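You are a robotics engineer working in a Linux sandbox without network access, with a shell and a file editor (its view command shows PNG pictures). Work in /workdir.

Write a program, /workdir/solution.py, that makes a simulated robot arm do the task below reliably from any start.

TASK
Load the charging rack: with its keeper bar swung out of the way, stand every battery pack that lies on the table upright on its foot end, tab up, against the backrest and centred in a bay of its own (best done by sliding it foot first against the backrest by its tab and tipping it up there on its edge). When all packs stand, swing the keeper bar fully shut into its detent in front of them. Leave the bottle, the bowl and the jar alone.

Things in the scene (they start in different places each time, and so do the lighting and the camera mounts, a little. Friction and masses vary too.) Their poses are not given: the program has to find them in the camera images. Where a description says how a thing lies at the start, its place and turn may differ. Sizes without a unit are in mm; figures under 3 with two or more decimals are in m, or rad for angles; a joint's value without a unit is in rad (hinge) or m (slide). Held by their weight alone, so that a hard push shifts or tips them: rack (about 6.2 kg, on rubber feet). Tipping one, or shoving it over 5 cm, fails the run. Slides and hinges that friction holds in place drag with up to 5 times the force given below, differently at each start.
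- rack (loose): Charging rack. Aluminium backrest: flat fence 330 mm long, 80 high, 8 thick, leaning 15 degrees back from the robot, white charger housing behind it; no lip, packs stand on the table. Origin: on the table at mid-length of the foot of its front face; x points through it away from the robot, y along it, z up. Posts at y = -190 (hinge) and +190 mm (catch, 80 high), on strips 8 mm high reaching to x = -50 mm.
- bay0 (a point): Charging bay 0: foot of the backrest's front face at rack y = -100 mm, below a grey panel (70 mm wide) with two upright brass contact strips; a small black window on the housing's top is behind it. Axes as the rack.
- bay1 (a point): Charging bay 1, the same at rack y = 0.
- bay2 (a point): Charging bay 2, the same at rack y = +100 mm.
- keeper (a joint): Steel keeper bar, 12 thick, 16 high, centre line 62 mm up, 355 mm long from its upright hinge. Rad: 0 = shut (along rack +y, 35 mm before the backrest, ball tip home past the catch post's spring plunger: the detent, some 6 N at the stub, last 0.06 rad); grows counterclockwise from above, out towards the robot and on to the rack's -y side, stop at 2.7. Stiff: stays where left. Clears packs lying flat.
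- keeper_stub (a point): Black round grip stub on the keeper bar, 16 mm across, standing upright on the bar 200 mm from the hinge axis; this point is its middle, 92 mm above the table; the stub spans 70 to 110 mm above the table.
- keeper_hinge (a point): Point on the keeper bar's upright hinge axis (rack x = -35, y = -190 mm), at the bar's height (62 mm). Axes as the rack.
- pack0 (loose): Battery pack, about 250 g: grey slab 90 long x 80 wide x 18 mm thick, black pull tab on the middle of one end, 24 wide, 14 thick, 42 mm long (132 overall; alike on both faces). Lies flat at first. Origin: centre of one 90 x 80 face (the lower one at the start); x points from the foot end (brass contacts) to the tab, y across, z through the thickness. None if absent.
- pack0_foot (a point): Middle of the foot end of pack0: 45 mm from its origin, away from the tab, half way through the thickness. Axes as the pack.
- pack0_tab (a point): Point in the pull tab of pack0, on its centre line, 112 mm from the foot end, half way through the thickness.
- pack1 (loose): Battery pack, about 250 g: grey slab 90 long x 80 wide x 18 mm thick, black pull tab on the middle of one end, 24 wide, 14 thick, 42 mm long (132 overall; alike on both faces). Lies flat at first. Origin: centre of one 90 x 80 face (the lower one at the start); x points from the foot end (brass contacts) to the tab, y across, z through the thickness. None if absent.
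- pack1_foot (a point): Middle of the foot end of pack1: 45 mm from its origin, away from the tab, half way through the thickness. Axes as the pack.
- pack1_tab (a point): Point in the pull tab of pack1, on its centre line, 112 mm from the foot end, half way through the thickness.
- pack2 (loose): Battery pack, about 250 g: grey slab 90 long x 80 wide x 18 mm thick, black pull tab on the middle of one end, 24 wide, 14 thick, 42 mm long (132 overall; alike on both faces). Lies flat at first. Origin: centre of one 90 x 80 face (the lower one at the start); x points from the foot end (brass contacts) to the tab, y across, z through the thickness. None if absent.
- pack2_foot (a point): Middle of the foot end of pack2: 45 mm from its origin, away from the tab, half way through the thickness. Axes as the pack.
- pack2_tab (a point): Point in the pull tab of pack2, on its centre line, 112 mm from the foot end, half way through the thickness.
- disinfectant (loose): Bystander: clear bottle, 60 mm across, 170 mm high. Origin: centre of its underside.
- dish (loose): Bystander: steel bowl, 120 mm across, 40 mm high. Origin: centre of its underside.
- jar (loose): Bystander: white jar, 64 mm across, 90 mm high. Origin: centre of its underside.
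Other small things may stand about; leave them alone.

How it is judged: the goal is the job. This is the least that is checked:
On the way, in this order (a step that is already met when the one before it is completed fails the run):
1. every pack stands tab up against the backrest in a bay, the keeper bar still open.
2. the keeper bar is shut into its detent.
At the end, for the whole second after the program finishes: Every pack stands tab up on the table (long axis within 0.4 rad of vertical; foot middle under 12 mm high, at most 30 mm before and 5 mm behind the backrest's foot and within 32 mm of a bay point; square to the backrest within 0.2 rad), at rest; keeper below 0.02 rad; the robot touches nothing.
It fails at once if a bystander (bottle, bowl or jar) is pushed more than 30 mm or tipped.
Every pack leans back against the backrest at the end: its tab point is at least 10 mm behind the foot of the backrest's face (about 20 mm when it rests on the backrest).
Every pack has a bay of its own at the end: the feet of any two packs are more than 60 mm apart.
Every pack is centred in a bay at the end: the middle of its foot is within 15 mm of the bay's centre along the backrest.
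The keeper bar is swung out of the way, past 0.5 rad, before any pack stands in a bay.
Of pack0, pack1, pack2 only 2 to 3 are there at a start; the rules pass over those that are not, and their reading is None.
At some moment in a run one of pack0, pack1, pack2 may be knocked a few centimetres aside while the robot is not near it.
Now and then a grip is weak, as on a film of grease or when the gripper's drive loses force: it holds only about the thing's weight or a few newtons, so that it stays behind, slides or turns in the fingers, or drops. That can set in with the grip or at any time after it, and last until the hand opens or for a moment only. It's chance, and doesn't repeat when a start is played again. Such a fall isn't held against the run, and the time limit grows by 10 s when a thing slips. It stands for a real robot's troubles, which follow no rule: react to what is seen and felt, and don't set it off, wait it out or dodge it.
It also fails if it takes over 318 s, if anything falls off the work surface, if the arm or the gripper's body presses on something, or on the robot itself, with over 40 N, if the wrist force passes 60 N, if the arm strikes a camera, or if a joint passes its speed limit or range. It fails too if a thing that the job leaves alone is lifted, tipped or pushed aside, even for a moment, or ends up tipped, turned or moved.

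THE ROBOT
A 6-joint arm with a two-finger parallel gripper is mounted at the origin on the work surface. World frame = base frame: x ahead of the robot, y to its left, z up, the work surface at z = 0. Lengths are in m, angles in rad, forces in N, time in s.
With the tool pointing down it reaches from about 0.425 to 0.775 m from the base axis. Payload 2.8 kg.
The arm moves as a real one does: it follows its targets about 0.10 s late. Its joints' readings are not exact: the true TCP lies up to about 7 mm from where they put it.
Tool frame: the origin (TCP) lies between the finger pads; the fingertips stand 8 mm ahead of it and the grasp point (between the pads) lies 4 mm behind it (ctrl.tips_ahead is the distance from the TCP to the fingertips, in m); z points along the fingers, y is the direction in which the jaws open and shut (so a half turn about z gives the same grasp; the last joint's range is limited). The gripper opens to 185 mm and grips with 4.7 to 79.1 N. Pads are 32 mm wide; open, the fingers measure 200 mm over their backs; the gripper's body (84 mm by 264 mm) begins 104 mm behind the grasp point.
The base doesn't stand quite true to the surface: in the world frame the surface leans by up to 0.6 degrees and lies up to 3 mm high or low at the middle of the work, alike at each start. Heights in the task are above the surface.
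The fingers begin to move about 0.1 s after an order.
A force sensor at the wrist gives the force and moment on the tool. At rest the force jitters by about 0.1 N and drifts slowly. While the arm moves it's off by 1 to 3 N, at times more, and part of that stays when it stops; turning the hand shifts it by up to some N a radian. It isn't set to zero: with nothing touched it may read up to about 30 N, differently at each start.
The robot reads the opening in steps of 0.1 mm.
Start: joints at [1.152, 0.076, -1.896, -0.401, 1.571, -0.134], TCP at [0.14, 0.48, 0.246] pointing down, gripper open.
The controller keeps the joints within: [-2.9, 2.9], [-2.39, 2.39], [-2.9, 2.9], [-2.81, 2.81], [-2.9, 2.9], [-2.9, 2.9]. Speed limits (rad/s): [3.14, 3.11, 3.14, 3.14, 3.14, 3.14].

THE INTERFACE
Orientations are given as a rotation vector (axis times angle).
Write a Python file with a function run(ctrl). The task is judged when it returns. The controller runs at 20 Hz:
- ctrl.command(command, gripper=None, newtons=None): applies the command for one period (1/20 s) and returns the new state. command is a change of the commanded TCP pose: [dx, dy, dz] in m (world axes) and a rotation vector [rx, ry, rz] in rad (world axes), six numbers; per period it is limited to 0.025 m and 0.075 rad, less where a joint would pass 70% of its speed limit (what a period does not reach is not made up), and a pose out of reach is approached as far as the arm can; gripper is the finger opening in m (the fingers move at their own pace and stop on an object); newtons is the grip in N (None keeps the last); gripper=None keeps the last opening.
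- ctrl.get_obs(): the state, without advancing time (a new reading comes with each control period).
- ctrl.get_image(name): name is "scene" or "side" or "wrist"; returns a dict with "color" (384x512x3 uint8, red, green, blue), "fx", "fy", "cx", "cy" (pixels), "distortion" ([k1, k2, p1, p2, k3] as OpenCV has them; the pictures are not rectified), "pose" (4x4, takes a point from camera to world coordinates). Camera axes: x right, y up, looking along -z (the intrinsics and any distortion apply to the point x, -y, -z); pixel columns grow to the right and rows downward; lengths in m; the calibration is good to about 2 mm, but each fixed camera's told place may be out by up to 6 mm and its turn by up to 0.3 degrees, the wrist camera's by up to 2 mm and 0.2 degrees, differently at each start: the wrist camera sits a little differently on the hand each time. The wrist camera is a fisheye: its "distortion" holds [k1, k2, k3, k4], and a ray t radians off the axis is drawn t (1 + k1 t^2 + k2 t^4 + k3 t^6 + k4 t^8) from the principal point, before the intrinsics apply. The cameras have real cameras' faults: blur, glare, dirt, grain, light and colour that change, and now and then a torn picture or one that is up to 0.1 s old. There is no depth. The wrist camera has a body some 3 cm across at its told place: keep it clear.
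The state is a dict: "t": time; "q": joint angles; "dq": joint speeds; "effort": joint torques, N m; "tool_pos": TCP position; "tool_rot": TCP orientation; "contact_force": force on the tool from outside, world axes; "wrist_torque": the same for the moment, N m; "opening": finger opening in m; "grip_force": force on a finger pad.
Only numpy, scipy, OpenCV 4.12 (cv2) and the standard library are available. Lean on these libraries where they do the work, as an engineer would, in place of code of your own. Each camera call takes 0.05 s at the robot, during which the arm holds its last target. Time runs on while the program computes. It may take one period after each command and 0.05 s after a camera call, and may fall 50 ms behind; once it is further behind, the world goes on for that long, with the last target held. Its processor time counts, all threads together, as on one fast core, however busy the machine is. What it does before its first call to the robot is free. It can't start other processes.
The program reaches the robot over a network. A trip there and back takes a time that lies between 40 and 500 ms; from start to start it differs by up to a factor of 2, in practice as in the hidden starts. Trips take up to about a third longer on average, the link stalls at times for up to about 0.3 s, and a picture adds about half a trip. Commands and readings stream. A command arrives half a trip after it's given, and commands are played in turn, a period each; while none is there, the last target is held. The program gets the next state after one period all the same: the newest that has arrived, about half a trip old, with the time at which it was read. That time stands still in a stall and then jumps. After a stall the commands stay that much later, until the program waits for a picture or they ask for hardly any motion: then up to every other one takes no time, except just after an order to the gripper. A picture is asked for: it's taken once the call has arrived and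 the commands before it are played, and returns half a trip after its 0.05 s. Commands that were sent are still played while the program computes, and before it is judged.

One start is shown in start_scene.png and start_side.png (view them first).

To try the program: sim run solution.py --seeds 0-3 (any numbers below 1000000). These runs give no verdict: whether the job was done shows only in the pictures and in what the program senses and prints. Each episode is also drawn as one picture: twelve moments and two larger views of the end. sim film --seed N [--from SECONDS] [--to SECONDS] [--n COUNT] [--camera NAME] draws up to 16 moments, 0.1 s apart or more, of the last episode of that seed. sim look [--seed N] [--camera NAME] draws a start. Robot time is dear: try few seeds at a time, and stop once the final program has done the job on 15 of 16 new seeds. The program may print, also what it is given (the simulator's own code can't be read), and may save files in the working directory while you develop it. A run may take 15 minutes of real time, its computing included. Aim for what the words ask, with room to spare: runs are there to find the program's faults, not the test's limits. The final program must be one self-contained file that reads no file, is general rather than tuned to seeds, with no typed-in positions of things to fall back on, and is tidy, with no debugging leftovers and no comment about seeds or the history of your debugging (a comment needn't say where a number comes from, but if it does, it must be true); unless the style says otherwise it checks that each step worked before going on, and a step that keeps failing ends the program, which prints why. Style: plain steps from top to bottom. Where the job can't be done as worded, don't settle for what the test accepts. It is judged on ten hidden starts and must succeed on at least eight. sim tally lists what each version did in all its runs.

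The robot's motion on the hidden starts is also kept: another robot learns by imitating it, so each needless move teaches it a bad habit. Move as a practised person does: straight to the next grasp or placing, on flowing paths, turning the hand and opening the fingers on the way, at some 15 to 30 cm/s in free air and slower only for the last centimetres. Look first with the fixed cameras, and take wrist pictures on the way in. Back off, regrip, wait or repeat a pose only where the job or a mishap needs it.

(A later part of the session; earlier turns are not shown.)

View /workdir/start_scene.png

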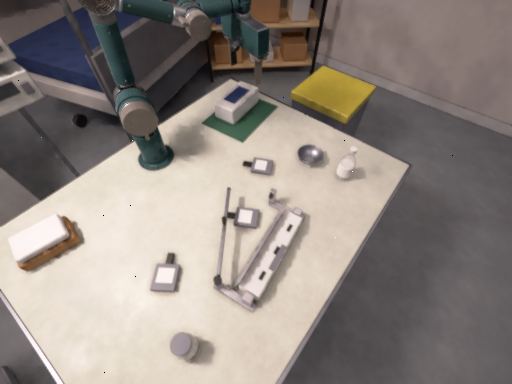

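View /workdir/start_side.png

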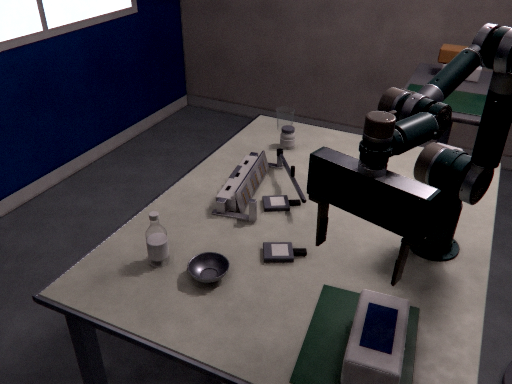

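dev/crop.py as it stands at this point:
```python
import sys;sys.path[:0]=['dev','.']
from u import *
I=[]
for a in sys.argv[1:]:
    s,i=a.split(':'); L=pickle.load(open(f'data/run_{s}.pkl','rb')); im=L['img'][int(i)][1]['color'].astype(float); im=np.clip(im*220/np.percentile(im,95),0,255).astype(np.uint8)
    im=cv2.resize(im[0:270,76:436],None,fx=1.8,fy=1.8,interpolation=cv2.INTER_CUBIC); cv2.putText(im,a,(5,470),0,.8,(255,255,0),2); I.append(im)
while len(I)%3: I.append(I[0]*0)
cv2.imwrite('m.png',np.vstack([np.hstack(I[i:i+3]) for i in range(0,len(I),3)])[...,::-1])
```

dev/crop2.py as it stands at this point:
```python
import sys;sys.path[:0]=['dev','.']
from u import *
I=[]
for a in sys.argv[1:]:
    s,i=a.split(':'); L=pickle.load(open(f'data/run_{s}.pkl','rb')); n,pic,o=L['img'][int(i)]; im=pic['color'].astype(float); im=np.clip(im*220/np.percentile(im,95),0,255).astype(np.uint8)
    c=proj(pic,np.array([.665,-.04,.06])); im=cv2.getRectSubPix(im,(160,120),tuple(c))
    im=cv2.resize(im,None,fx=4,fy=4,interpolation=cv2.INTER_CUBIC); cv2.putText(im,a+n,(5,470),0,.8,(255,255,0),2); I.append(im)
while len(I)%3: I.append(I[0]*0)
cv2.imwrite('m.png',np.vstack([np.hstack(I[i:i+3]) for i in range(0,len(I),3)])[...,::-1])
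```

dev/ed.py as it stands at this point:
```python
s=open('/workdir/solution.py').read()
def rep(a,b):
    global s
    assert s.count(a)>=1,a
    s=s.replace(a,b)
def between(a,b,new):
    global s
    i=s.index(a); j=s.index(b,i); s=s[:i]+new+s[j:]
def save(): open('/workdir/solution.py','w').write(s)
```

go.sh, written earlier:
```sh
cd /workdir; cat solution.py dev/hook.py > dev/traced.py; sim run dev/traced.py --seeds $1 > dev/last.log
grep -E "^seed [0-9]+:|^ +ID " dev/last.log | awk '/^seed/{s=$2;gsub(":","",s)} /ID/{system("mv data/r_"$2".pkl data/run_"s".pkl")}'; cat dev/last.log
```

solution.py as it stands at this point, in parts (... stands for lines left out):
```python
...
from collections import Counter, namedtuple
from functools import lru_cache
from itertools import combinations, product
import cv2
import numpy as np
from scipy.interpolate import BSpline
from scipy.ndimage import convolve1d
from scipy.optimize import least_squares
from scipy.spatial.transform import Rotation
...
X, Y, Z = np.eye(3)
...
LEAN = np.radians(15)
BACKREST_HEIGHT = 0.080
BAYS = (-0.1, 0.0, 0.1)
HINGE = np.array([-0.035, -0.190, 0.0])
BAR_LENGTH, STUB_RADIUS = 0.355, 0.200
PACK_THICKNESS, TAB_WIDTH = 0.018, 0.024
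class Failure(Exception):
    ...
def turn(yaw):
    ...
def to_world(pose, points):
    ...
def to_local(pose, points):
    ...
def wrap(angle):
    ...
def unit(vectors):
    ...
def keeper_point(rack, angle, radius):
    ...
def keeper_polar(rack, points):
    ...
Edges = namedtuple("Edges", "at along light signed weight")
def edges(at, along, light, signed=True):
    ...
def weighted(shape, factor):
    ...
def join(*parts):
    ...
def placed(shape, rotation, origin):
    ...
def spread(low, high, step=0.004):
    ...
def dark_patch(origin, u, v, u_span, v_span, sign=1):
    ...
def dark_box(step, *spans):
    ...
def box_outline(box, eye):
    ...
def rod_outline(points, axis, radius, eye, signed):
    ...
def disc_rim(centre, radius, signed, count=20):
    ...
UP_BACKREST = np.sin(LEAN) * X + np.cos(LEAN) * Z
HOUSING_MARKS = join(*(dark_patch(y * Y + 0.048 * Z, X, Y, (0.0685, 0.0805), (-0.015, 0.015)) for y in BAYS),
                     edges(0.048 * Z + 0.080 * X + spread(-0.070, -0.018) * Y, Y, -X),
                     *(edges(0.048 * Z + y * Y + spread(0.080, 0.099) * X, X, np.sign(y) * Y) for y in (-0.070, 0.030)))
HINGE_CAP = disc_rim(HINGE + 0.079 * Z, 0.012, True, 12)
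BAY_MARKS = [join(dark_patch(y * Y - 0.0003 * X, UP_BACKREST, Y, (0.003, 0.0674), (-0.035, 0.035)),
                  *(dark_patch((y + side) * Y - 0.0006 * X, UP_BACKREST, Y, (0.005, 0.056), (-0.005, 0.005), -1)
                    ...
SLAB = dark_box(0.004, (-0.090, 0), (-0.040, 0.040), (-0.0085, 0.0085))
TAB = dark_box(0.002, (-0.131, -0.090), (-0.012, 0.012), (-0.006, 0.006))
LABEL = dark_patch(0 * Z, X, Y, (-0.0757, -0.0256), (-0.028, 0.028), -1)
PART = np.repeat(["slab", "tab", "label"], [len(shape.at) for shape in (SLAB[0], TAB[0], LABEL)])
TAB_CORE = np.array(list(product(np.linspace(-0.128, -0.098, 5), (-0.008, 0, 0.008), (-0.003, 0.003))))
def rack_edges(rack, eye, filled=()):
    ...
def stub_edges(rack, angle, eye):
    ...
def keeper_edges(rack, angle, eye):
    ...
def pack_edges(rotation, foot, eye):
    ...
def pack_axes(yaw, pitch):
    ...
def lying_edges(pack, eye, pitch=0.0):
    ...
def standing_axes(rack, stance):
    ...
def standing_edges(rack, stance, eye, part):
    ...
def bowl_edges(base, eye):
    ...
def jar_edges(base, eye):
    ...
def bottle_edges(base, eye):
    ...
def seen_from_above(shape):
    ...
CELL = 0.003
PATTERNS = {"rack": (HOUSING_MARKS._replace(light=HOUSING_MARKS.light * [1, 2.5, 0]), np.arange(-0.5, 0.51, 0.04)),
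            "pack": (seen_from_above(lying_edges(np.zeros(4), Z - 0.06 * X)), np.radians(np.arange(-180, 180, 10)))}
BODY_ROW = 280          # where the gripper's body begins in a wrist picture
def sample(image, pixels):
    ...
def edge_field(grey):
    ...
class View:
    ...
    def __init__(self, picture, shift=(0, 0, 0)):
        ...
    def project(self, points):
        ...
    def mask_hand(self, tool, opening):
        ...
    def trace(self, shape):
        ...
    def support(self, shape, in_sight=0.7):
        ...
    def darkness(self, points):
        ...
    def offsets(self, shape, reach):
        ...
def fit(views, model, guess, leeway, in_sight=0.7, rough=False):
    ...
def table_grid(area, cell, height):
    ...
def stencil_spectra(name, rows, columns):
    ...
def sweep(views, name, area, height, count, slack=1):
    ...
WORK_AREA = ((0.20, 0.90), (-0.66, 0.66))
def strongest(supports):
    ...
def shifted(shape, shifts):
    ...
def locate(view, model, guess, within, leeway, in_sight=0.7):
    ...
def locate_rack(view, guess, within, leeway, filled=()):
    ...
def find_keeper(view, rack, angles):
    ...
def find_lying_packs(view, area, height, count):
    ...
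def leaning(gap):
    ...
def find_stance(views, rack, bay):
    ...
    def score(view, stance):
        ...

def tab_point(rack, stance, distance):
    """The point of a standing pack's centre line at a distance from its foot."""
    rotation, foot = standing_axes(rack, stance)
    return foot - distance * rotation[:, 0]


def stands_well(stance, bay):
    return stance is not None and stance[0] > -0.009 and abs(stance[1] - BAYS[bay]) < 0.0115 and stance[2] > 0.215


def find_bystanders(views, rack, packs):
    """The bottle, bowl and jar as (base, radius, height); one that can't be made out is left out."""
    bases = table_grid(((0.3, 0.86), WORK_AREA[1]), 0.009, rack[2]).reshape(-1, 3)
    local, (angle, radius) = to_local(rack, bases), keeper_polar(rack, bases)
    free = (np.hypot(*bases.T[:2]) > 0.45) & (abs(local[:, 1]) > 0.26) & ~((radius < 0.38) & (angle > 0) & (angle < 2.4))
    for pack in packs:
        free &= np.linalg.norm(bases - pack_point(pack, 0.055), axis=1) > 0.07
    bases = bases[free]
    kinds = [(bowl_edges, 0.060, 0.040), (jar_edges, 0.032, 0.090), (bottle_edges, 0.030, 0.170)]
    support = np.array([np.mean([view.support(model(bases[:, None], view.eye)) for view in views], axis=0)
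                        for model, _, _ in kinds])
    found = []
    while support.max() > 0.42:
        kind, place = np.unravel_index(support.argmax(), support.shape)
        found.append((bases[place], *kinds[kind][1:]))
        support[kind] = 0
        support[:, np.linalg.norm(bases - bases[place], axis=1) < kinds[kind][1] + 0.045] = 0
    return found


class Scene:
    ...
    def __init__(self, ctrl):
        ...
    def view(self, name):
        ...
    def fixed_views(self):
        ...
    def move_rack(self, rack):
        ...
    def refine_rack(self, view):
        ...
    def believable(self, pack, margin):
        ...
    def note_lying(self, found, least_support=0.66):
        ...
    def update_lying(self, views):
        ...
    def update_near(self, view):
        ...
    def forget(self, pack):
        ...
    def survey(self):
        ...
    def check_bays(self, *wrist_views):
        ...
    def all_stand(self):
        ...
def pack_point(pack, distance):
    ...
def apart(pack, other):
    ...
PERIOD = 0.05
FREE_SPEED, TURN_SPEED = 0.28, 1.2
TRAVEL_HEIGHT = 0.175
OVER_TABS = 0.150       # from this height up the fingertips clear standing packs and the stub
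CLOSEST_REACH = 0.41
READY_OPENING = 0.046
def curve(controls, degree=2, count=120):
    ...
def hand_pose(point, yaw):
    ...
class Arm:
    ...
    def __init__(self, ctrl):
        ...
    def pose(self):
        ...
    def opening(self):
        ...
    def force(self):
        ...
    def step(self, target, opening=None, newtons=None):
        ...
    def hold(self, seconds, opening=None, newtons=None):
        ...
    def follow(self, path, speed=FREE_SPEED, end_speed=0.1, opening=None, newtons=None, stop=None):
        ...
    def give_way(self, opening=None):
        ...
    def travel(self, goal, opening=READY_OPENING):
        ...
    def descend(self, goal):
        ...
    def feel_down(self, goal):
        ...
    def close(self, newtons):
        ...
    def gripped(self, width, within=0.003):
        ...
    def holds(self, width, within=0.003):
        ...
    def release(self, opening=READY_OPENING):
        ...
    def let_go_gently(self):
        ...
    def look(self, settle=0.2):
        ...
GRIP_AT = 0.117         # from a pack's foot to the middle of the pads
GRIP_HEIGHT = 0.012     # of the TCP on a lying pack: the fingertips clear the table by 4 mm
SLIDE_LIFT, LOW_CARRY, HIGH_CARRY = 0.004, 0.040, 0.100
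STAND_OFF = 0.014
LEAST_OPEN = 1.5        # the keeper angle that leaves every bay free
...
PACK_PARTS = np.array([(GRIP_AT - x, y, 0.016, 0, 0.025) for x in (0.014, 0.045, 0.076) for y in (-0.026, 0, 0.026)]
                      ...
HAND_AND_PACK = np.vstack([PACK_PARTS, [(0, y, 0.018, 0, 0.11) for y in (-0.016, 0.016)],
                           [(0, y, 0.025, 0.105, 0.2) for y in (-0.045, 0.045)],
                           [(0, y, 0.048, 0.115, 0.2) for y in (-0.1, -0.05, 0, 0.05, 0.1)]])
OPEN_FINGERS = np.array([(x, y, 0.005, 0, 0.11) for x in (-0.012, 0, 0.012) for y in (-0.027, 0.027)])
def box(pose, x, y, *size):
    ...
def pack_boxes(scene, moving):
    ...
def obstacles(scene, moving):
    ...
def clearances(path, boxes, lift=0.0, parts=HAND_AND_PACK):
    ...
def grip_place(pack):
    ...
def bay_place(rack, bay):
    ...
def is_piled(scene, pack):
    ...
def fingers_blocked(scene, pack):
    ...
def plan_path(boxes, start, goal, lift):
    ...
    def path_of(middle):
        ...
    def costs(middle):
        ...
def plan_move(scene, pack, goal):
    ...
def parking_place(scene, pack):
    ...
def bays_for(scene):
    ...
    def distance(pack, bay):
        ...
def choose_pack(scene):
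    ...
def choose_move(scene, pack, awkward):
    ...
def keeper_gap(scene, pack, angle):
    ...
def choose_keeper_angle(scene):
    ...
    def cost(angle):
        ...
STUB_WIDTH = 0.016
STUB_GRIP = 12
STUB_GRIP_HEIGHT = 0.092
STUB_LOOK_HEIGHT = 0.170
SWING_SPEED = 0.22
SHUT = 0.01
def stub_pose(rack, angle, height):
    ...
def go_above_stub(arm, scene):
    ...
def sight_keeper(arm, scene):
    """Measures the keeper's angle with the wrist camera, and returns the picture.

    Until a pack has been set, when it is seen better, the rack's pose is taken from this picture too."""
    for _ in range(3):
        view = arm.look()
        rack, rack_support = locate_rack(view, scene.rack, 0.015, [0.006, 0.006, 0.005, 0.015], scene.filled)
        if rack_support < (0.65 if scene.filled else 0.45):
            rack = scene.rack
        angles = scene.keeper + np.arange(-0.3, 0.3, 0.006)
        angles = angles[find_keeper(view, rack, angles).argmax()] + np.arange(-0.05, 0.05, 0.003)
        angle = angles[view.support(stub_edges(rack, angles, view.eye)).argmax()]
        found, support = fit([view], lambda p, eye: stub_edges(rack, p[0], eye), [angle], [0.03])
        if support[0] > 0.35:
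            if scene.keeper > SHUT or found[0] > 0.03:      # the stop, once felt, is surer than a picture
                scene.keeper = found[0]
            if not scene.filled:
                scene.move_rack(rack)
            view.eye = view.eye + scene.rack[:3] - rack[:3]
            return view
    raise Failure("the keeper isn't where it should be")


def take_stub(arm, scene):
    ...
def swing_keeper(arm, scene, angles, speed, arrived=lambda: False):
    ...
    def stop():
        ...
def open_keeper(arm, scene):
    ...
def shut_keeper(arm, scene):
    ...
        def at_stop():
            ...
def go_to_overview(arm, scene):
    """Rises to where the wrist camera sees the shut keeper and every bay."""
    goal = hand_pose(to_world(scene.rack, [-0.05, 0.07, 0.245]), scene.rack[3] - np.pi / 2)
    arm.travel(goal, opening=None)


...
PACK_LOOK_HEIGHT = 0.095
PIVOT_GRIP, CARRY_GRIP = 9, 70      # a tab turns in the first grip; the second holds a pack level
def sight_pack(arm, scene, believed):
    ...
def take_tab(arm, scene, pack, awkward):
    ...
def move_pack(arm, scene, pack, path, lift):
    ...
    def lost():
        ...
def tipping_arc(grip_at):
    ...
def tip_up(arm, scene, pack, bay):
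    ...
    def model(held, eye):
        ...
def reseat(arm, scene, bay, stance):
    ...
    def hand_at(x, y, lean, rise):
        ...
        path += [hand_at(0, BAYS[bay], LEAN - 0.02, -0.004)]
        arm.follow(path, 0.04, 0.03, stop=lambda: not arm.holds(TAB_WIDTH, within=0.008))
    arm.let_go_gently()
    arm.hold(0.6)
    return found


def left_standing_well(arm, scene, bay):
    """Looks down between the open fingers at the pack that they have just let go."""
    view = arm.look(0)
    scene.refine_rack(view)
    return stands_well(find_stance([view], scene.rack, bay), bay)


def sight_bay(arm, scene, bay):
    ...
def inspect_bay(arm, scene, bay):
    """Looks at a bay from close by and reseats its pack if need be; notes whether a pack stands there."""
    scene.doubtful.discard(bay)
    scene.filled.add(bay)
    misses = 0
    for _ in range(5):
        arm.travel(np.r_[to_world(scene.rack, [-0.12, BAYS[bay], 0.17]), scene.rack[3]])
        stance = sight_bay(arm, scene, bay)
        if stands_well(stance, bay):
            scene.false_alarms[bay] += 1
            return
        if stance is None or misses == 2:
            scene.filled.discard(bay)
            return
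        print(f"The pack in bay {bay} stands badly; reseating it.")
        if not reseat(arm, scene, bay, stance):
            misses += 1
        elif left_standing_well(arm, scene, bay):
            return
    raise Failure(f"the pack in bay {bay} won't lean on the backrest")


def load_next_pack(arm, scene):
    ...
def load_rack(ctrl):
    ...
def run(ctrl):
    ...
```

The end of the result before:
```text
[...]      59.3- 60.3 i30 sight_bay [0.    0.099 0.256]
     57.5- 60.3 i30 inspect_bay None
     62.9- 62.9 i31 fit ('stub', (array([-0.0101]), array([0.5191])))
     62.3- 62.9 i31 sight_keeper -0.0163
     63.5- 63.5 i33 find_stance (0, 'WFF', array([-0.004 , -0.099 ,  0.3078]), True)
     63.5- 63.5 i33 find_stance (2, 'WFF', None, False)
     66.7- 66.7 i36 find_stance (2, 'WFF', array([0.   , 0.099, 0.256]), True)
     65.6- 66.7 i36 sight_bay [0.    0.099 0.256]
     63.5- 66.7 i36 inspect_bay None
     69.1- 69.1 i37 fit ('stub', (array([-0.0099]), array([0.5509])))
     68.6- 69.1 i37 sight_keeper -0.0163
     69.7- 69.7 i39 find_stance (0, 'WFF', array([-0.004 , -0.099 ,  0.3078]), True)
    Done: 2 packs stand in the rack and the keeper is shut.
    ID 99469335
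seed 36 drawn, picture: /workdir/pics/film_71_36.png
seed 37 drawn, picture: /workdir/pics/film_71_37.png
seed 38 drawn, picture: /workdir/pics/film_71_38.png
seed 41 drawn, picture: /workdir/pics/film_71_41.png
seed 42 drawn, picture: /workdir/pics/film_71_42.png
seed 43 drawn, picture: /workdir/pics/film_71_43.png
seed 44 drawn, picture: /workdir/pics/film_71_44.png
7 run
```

```bash
cd /workdir && for s in 36 37 38 41 42 43 44; do cp data/run_$s.pkl data/keep/b_$s.pkl; done; python3 dev/crop.py 44:14 44:18 44:31 43:14 42:24 36:18; cp m.png m1.png; python3 dev/crop2.py 44:15 44:16 44:19 44:20 44:32 44:33
```

View /workdir/m1.png

View /workdir/m.png

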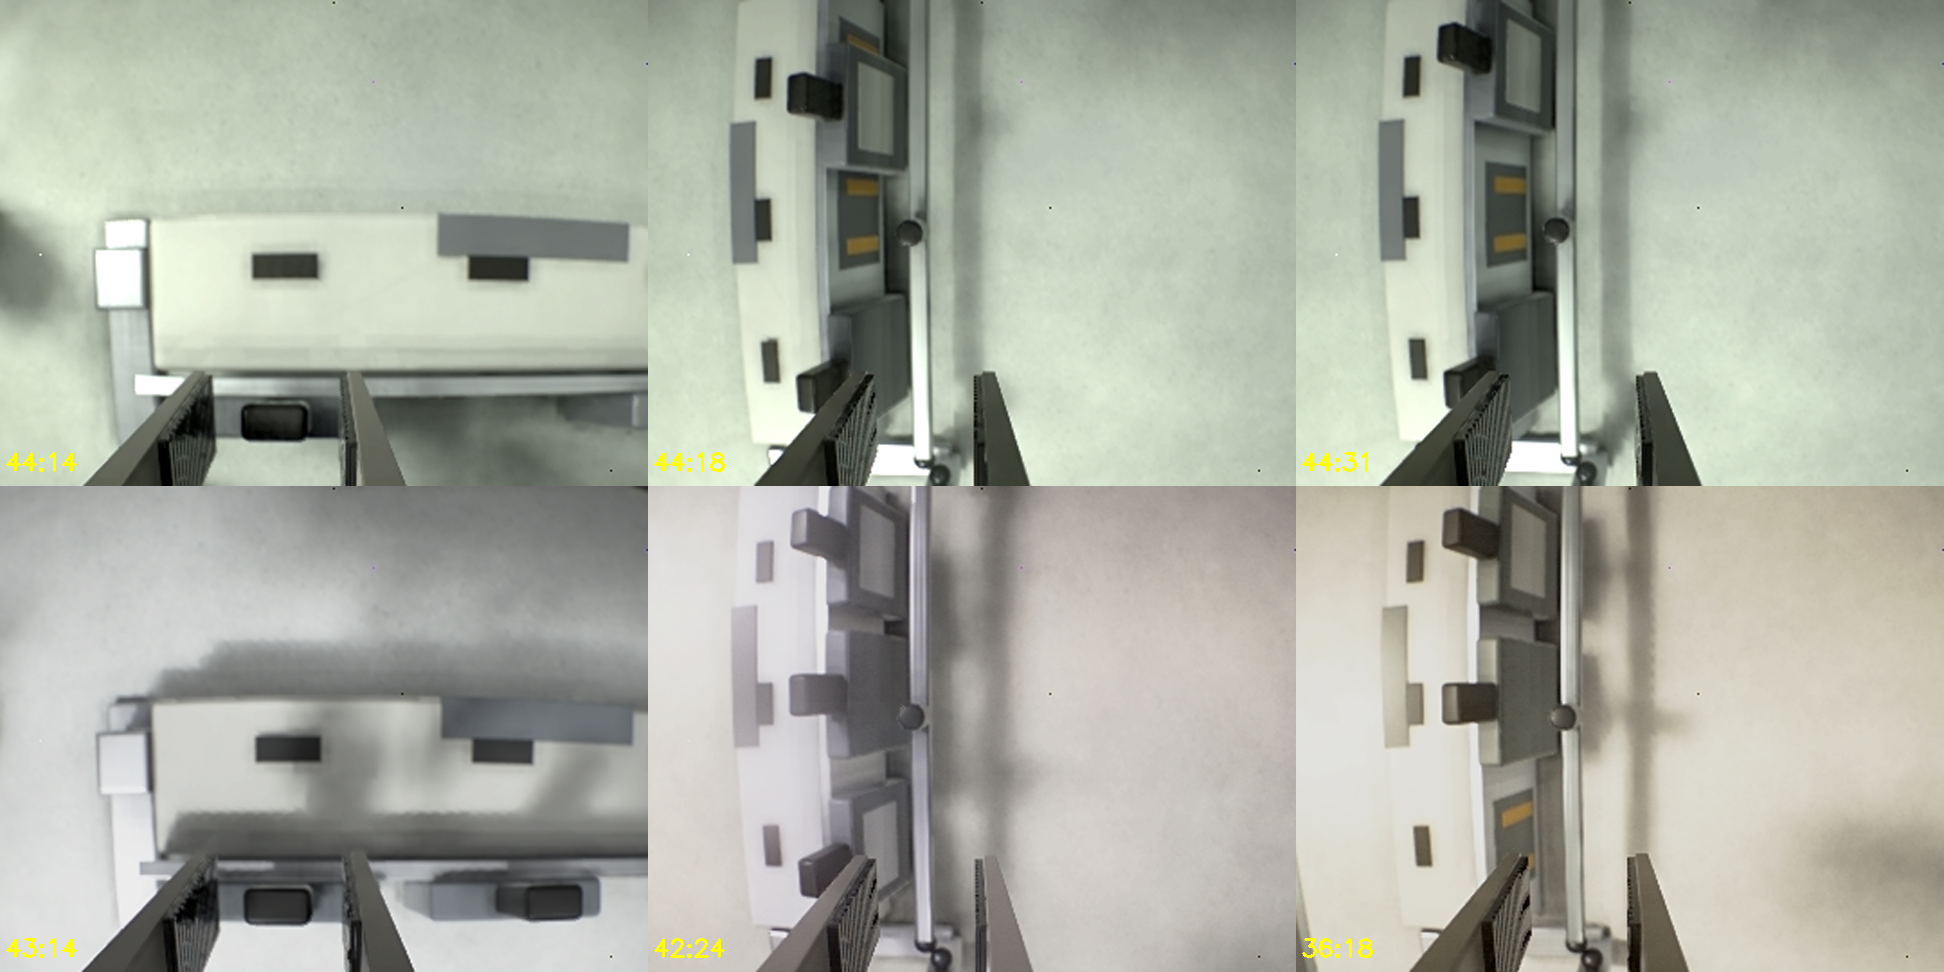

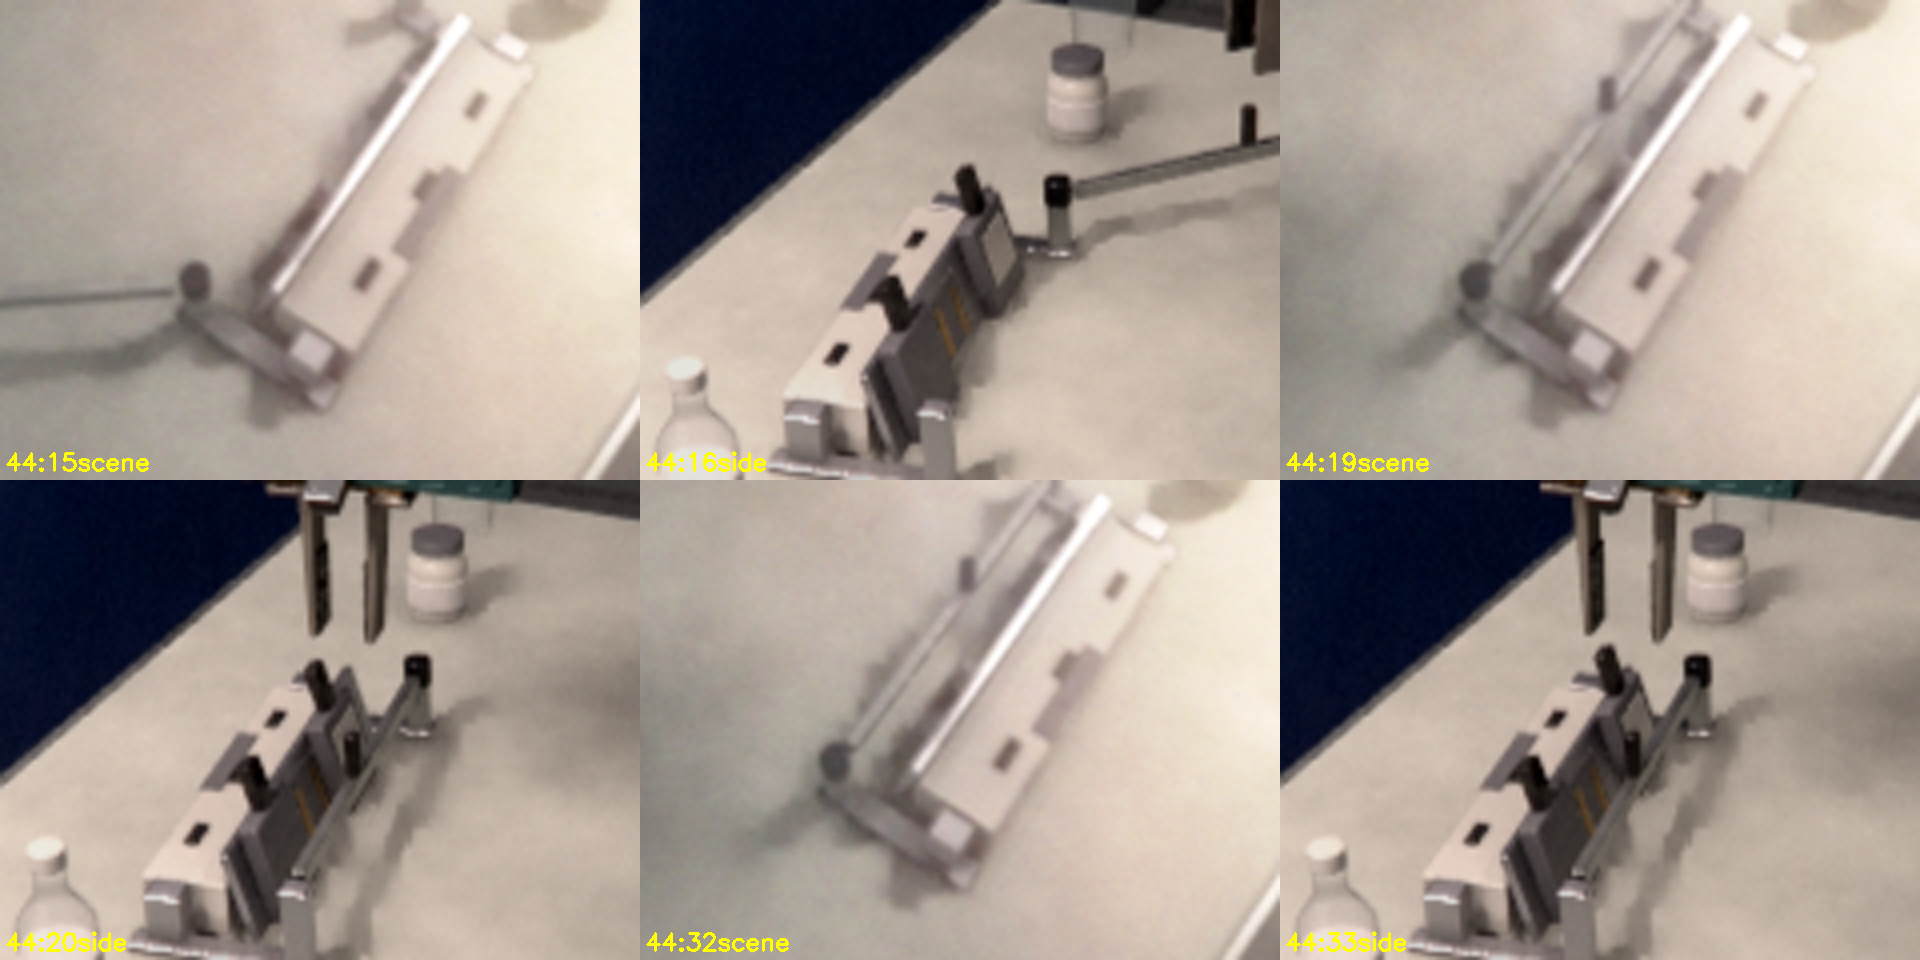

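```bash
cd /workdir && python3 - <<'E'
import sys; sys.path.insert(0,'dev')
from ed import rep,between,save
rep("[-0.05, 0.07, 0.245]","[-0.058, 0.084, 0.255]")
between("def stands_well(","def find_bystanders(",'''def leans_well(stance):
    return stance is not None and stance[0] > -0.009 and stance[2] > 0.215


def stands_well(stance, bay):
    return leans_well(stance) and abs(stance[1] - BAYS[bay]) < 0.0115


''')
rep("def left_standing_well(","def left_leaning(")
rep("left_standing_well(","left_leaning(")
rep("    return stands_well(find_stance([view], scene.rack, bay), bay)","    return leans_well(find_stance([view], scene.rack, bay))")
between("        angles = angles[find_keeper(view, rack, angles).argmax()] +","            if scene.keeper > SHUT or",'''        support = find_keeper(view, rack, angles)
        angles = angles[support.argmax()] + np.arange(-0.05, 0.05, 0.003)
        angle = angles[view.support(stub_edges(rack, angles, view.eye)).argmax()]
        found, _ = fit([view], lambda p, eye: stub_edges(rack, p[0], eye), [angle], [0.03])
        if support.max() > 0.4:
''')
save()
E
cat > dev/delay.py <<'E'

_ga=go_above_stub; _waited=[]
def go_above_stub(arm,scene):
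    _ga(arm,scene)
    if scene.filled and not _waited:
        _waited.append(1)
        while _c.t<(56 if len(scene.filled)==3 else 45): arm.hold(.1)
E
echo "_trace('find_keeper',lambda a,r:round(r.max(),2),lambda a:a[0].close_up)" >> dev/hook.py
sed 's/dev\/hook.py/dev\/hook.py dev\/delay.py/' dev/go.sh > dev/go2.sh; bash dev/go2.sh 1,2,44 | grep -vE "tipping_arc|take_tab True|move_pack True"
```

```text
seed 1: ran (93.82 s, 4.75 s of it while the program computed)
  peaks (forces smoothed over 0.04 s; joint_speed as a share of its limit): {'wrist_N': 24.08, 'joint_speed': 0.49}
  printed:
      4.5-  4.5 i2 find_keeper 0.88
      4.0-  4.5 i2 sight_keeper 0.3398
      6.1-  8.2 i2 swing_keeper (True, 2.02, 0.015743999999999998)
     10.9- 11.3 i5 sight_pack (array([ 0.5425, -0.1238, -0.0042, -0.2246]), array([ -4.2,   1.4,   3.5, -10.7]))
     13.0- 13.0 i6 choose_move (1, 0.004)
     14.3- 17.4 i7 tip_up True
     18.5- 18.5 i9 find_stance (1, 'W', array([0.   , 0.001, 0.288]), True)
     21.1- 21.5 i10 sight_pack (array([ 0.4355, -0.3766, -0.0045, -0.6792]), array([-0.7,  3.6,  0.8, -4.5]))
     23.2- 23.2 i11 choose_move (0, 0.004)
     25.2- 28.3 i12 tip_up True
     29.4- 29.4 i14 find_stance (0, 'W', array([ 0.   , -0.101,  0.288]), True)
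     45.4- 45.4 i16 find_stance (0, 'FF', None, False)
     45.4- 45.4 i16 find_stance (1, 'FF', array([ 0.   , -0.043,  0.192]), False)
     47.9- 47.9 i19 find_stance (0, 'WFF', None, False)
     48.8- 48.8 i22 find_stance (0, 'WFF', None, False)
     47.1- 48.8 i22 sight_bay None
     45.4- 48.8 i22 inspect_bay None
     51.0- 51.0 i25 find_stance (1, 'WFF', None, False)
     52.0- 52.0 i28 find_stance (1, 'WFF', None, False)
     50.2- 52.0 i28 sight_bay None
     48.8- 52.0 i28 inspect_bay None
     53.7- 54.1 i29 sight_pack (array([0.6428, 0.0053, 0.0012, 0.3522]), array([ 0.7, -1.2,  4.1,  3.2]))
     59.5- 59.5 i30 choose_move (None, 0.04)
     64.2- 64.6 i31 sight_pack (array([ 0.6378, -0.1012, -0.0068, -0.2018]), array([ 0.8,  1.3,  1. , -4.6]))
     66.3- 66.3 i32 choose_move (1, 0.004)
     67.4- 70.5 i33 tip_up True
     71.5- 71.5 i35 find_stance (1, 'W', array([ 0.   , -0.001,  0.288]), True)
     73.7- 74.1 i36 sight_pack (array([ 0.5867, -0.2668, -0.0045, -0.4289]), array([ -1.1,   1.6,  -0.7, -10.9]))
     75.8- 75.8 i37 choose_move (0, 0.004)
     77.1- 80.2 i38 tip_up True
     81.3- 81.3 i40 find_stance (0, 'W', array([ 0.   , -0.101,  0.288]), True)
     83.8- 83.8 i42 find_stance (0, 'FF', array([ 0.   , -0.103,  0.288]), True)
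     83.8- 83.8 i42 find_stance (1, 'FF', array([ 0.   , -0.001,  0.288]), True)
     84.4- 84.4 i43 find_keeper 0.69
     83.8- 84.4 i43 sight_keeper 2.1457
     86.1- 89.6 i43 swing_keeper (False, -0.015, 0.015872)
     91.7- 91.7 i44 find_keeper 0.77
     91.7- 91.7 i44 fit ('stub', (array([-0.0079]), array([0.9218])))
     91.3- 91.7 i44 sight_keeper -0.0155
     92.1- 92.1 i46 find_stance (0, 'WFF', array([ 0.   , -0.101,  0.272]), True)
     92.1- 92.1 i46 find_stance (1, 'WFF', array([-0.002,  0.001,  0.285]), True)
    Done: 2 packs stand in the rack and the keeper is shut.
    ID f3f1b000
seed 2: ran (84.22 s, 4.83 s of it while the program computed)
  peaks (forces smoothed over 0.04 s; joint_speed as a share of its limit): {'wrist_N': 26.43, 'joint_speed': 0.5}
  printed:
      5.0-  5.0 i2 find_keeper 0.88
      4.4-  5.0 i2 sight_keeper 0.5096
      6.8-  8.6 i2 swing_keeper (True, 1.9, 0.015616)
     12.1- 12.6 i5 sight_pack (array([ 0.5553,  0.0015, -0.005 , -0.4586]), array([-1.5, -1.9,  1.8, -5.2]))
     14.4- 14.4 i6 choose_move (1, 0.004)
     15.9- 19.0 i7 tip_up True
     20.4- 20.4 i9 find_stance (1, 'W', array([ 0.   , -0.003,  0.288]), True)
     22.6- 23.1 i10 sight_pack (array([ 0.4962, -0.2633, -0.0044, -0.4622]), array([ -2.4,   0.8,   0.5, -25. ]))
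     24.9- 24.9 i11 choose_move (0, 0.004)
     26.4- 29.5 i12 tip_up True
     30.9- 30.9 i14 find_stance (0, 'W', array([ 0.   , -0.099,  0.288]), True)
     34.2- 34.8 i15 sight_pack (array([ 0.5167,  0.4056, -0.0089,  0.2839]), array([ 0.2, -1.4, -1.8, -7.9]))
     36.6- 36.6 i16 choose_move (2, 0.004)
     39.2- 42.4 i17 tip_up True
     43.7- 43.7 i19 find_stance (2, 'W', array([0.   , 0.091, 0.288]), True)
     56.7- 56.7 i21 find_stance (0, 'FF', None, False)
     56.7- 56.7 i21 find_stance (1, 'FF', array([ 0.   , -0.007,  0.288]), True)
     56.7- 56.7 i21 find_stance (2, 'FF', array([0.   , 0.099, 0.272]), True)
     59.6- 59.6 i24 find_stance (0, 'WFF', None, False)
     60.8- 60.8 i27 find_stance (0, 'WFF', None, False)
     58.5- 60.8 i27 sight_bay None
     56.7- 60.8 i27 inspect_bay None
     62.4- 62.9 i28 sight_pack (array([ 0.6282, -0.1668, -0.0057, -0.3522]), array([-0.2,  0.5, -1.9,  1.8]))
     64.7- 64.7 i29 choose_move (0, 0.004)
     65.9- 69.1 i30 tip_up True
     70.3- 70.3 i32 find_stance (0, 'W', array([ 0.   , -0.099,  0.272]), True)
     72.9- 72.9 i34 find_stance (0, 'FF', array([ 0.   , -0.099,  0.288]), True)
     72.9- 72.9 i34 find_stance (1, 'FF', array([ 0.   , -0.005,  0.272]), True)
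     72.9- 72.9 i34 find_stance (2, 'FF', array([0.   , 0.099, 0.272]), True)
     73.9- 73.9 i35 find_keeper 0.87
     72.9- 73.9 i35 sight_keeper 1.8849
     75.6- 79.3 i35 swing_keeper (False, -0.015, 0.015743999999999998)
     81.6- 81.6 i36 find_keeper 0.74
     81.6- 81.6 i36 fit ('stub', (array([-0.007]), array([0.8411])))
     81.1- 81.6 i36 sight_keeper -0.0154
     82.2- 82.2 i38 find_stance (0, 'WFF', array([-0.004 , -0.097 ,  0.3078]), True)
     82.2- 82.2 i38 find_stance (1, 'WFF', array([ 0.   , -0.003,  0.272]), True)
     82.2- 82.2 i38 find_stance (2, 'WFF', array([-0.004 ,  0.099 ,  0.3078]), True)
    Done: 3 packs stand in the rack and the keeper is shut.
    ID 7bb2ccab
seed 44: ran (71.15 s, 3.73 s of it while the program computed)
  peaks (forces smoothed over 0.04 s; joint_speed as a share of its limit): {'wrist_N': 24.1, 'joint_speed': 0.51}
  printed:
      4.6-  4.6 i2 find_keeper 0.77
      4.0-  4.6 i2 sight_keeper 0.6408
      6.4-  8.4 i2 swing_keeper (True, 2.26, 0.015743999999999998)
     12.0- 12.5 i5 sight_pack (array([ 0.5227, -0.2575, -0.0039, -1.0193]), array([ 1.6, -1. , -0.2, -6.2]))
     14.4- 14.4 i6 choose_move (0, 0.004)
     16.1- 19.3 i7 tip_up True
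     20.6- 20.6 i9 find_stance (0, 'W', array([ 0.   , -0.099,  0.288]), True)
     23.4- 24.0 i10 sight_pack (array([ 0.426 ,  0.4602, -0.0062,  0.9353]), array([ 0.7, -1.4, -2.3,  1.6]))
     25.8- 25.8 i11 choose_move (2, 0.004)
     27.9- 31.1 i12 tip_up True
     32.4- 32.4 i14 find_stance (2, 'W', array([0.   , 0.091, 0.288]), True)
     45.6- 45.6 i16 find_stance (0, 'FF', array([ 0.   , -0.071,  0.256]), False)
     45.6- 45.6 i16 find_stance (2, 'FF', array([0.   , 0.107, 0.24 ]), True)
     48.4- 48.4 i19 find_stance (0, 'WFF', array([-0.006 , -0.071 ,  0.3304]), False)
     49.6- 49.6 i22 find_stance (0, 'WFF', array([-0.006 , -0.071 ,  0.3304]), False)
     47.4- 49.6 i22 sight_bay [-0.006  -0.071   0.3304]
    The pack in bay 0 stands badly; reseating it.
     49.6- 57.3 i22 reseat True
     57.6- 57.6 i23 find_stance (0, 'W', array([ 0.   , -0.099,  0.288]), True)
     45.6- 57.6 i23 inspect_bay None
     60.2- 60.2 i25 find_stance (0, 'FF', array([ 0.   , -0.101,  0.256]), True)
     60.2- 60.2 i25 find_stance (2, 'FF', array([0.   , 0.107, 0.24 ]), True)
     61.0- 61.0 i26 find_keeper 0.83
     60.2- 61.0 i26 sight_keeper 2.2411
     62.8- 66.5 i26 swing_keeper (False, -0.015, 0.015872)
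     68.8- 68.8 i27 find_keeper 0.82
     68.8- 68.8 i27 fit ('stub', (array([-0.0091]), array([0.549])))
     68.3- 68.8 i27 sight_keeper -0.0146
     69.3- 69.3 i29 find_stance (0, 'WFF', array([-0.004 , -0.099 ,  0.3078]), True)
     69.3- 69.3 i29 find_stance (2, 'WFF', array([0.   , 0.099, 0.24 ]), True)
    Done: 2 packs stand in the rack and the keeper is shut.
    ID 99469335
seed 1 drawn, picture: /workdir/pics/film_74_1.png
seed 2 drawn, picture: /workdir/pics/film_74_2.png
seed 44 drawn, picture: /workdir/pics/film_74_44.png
3 run
```

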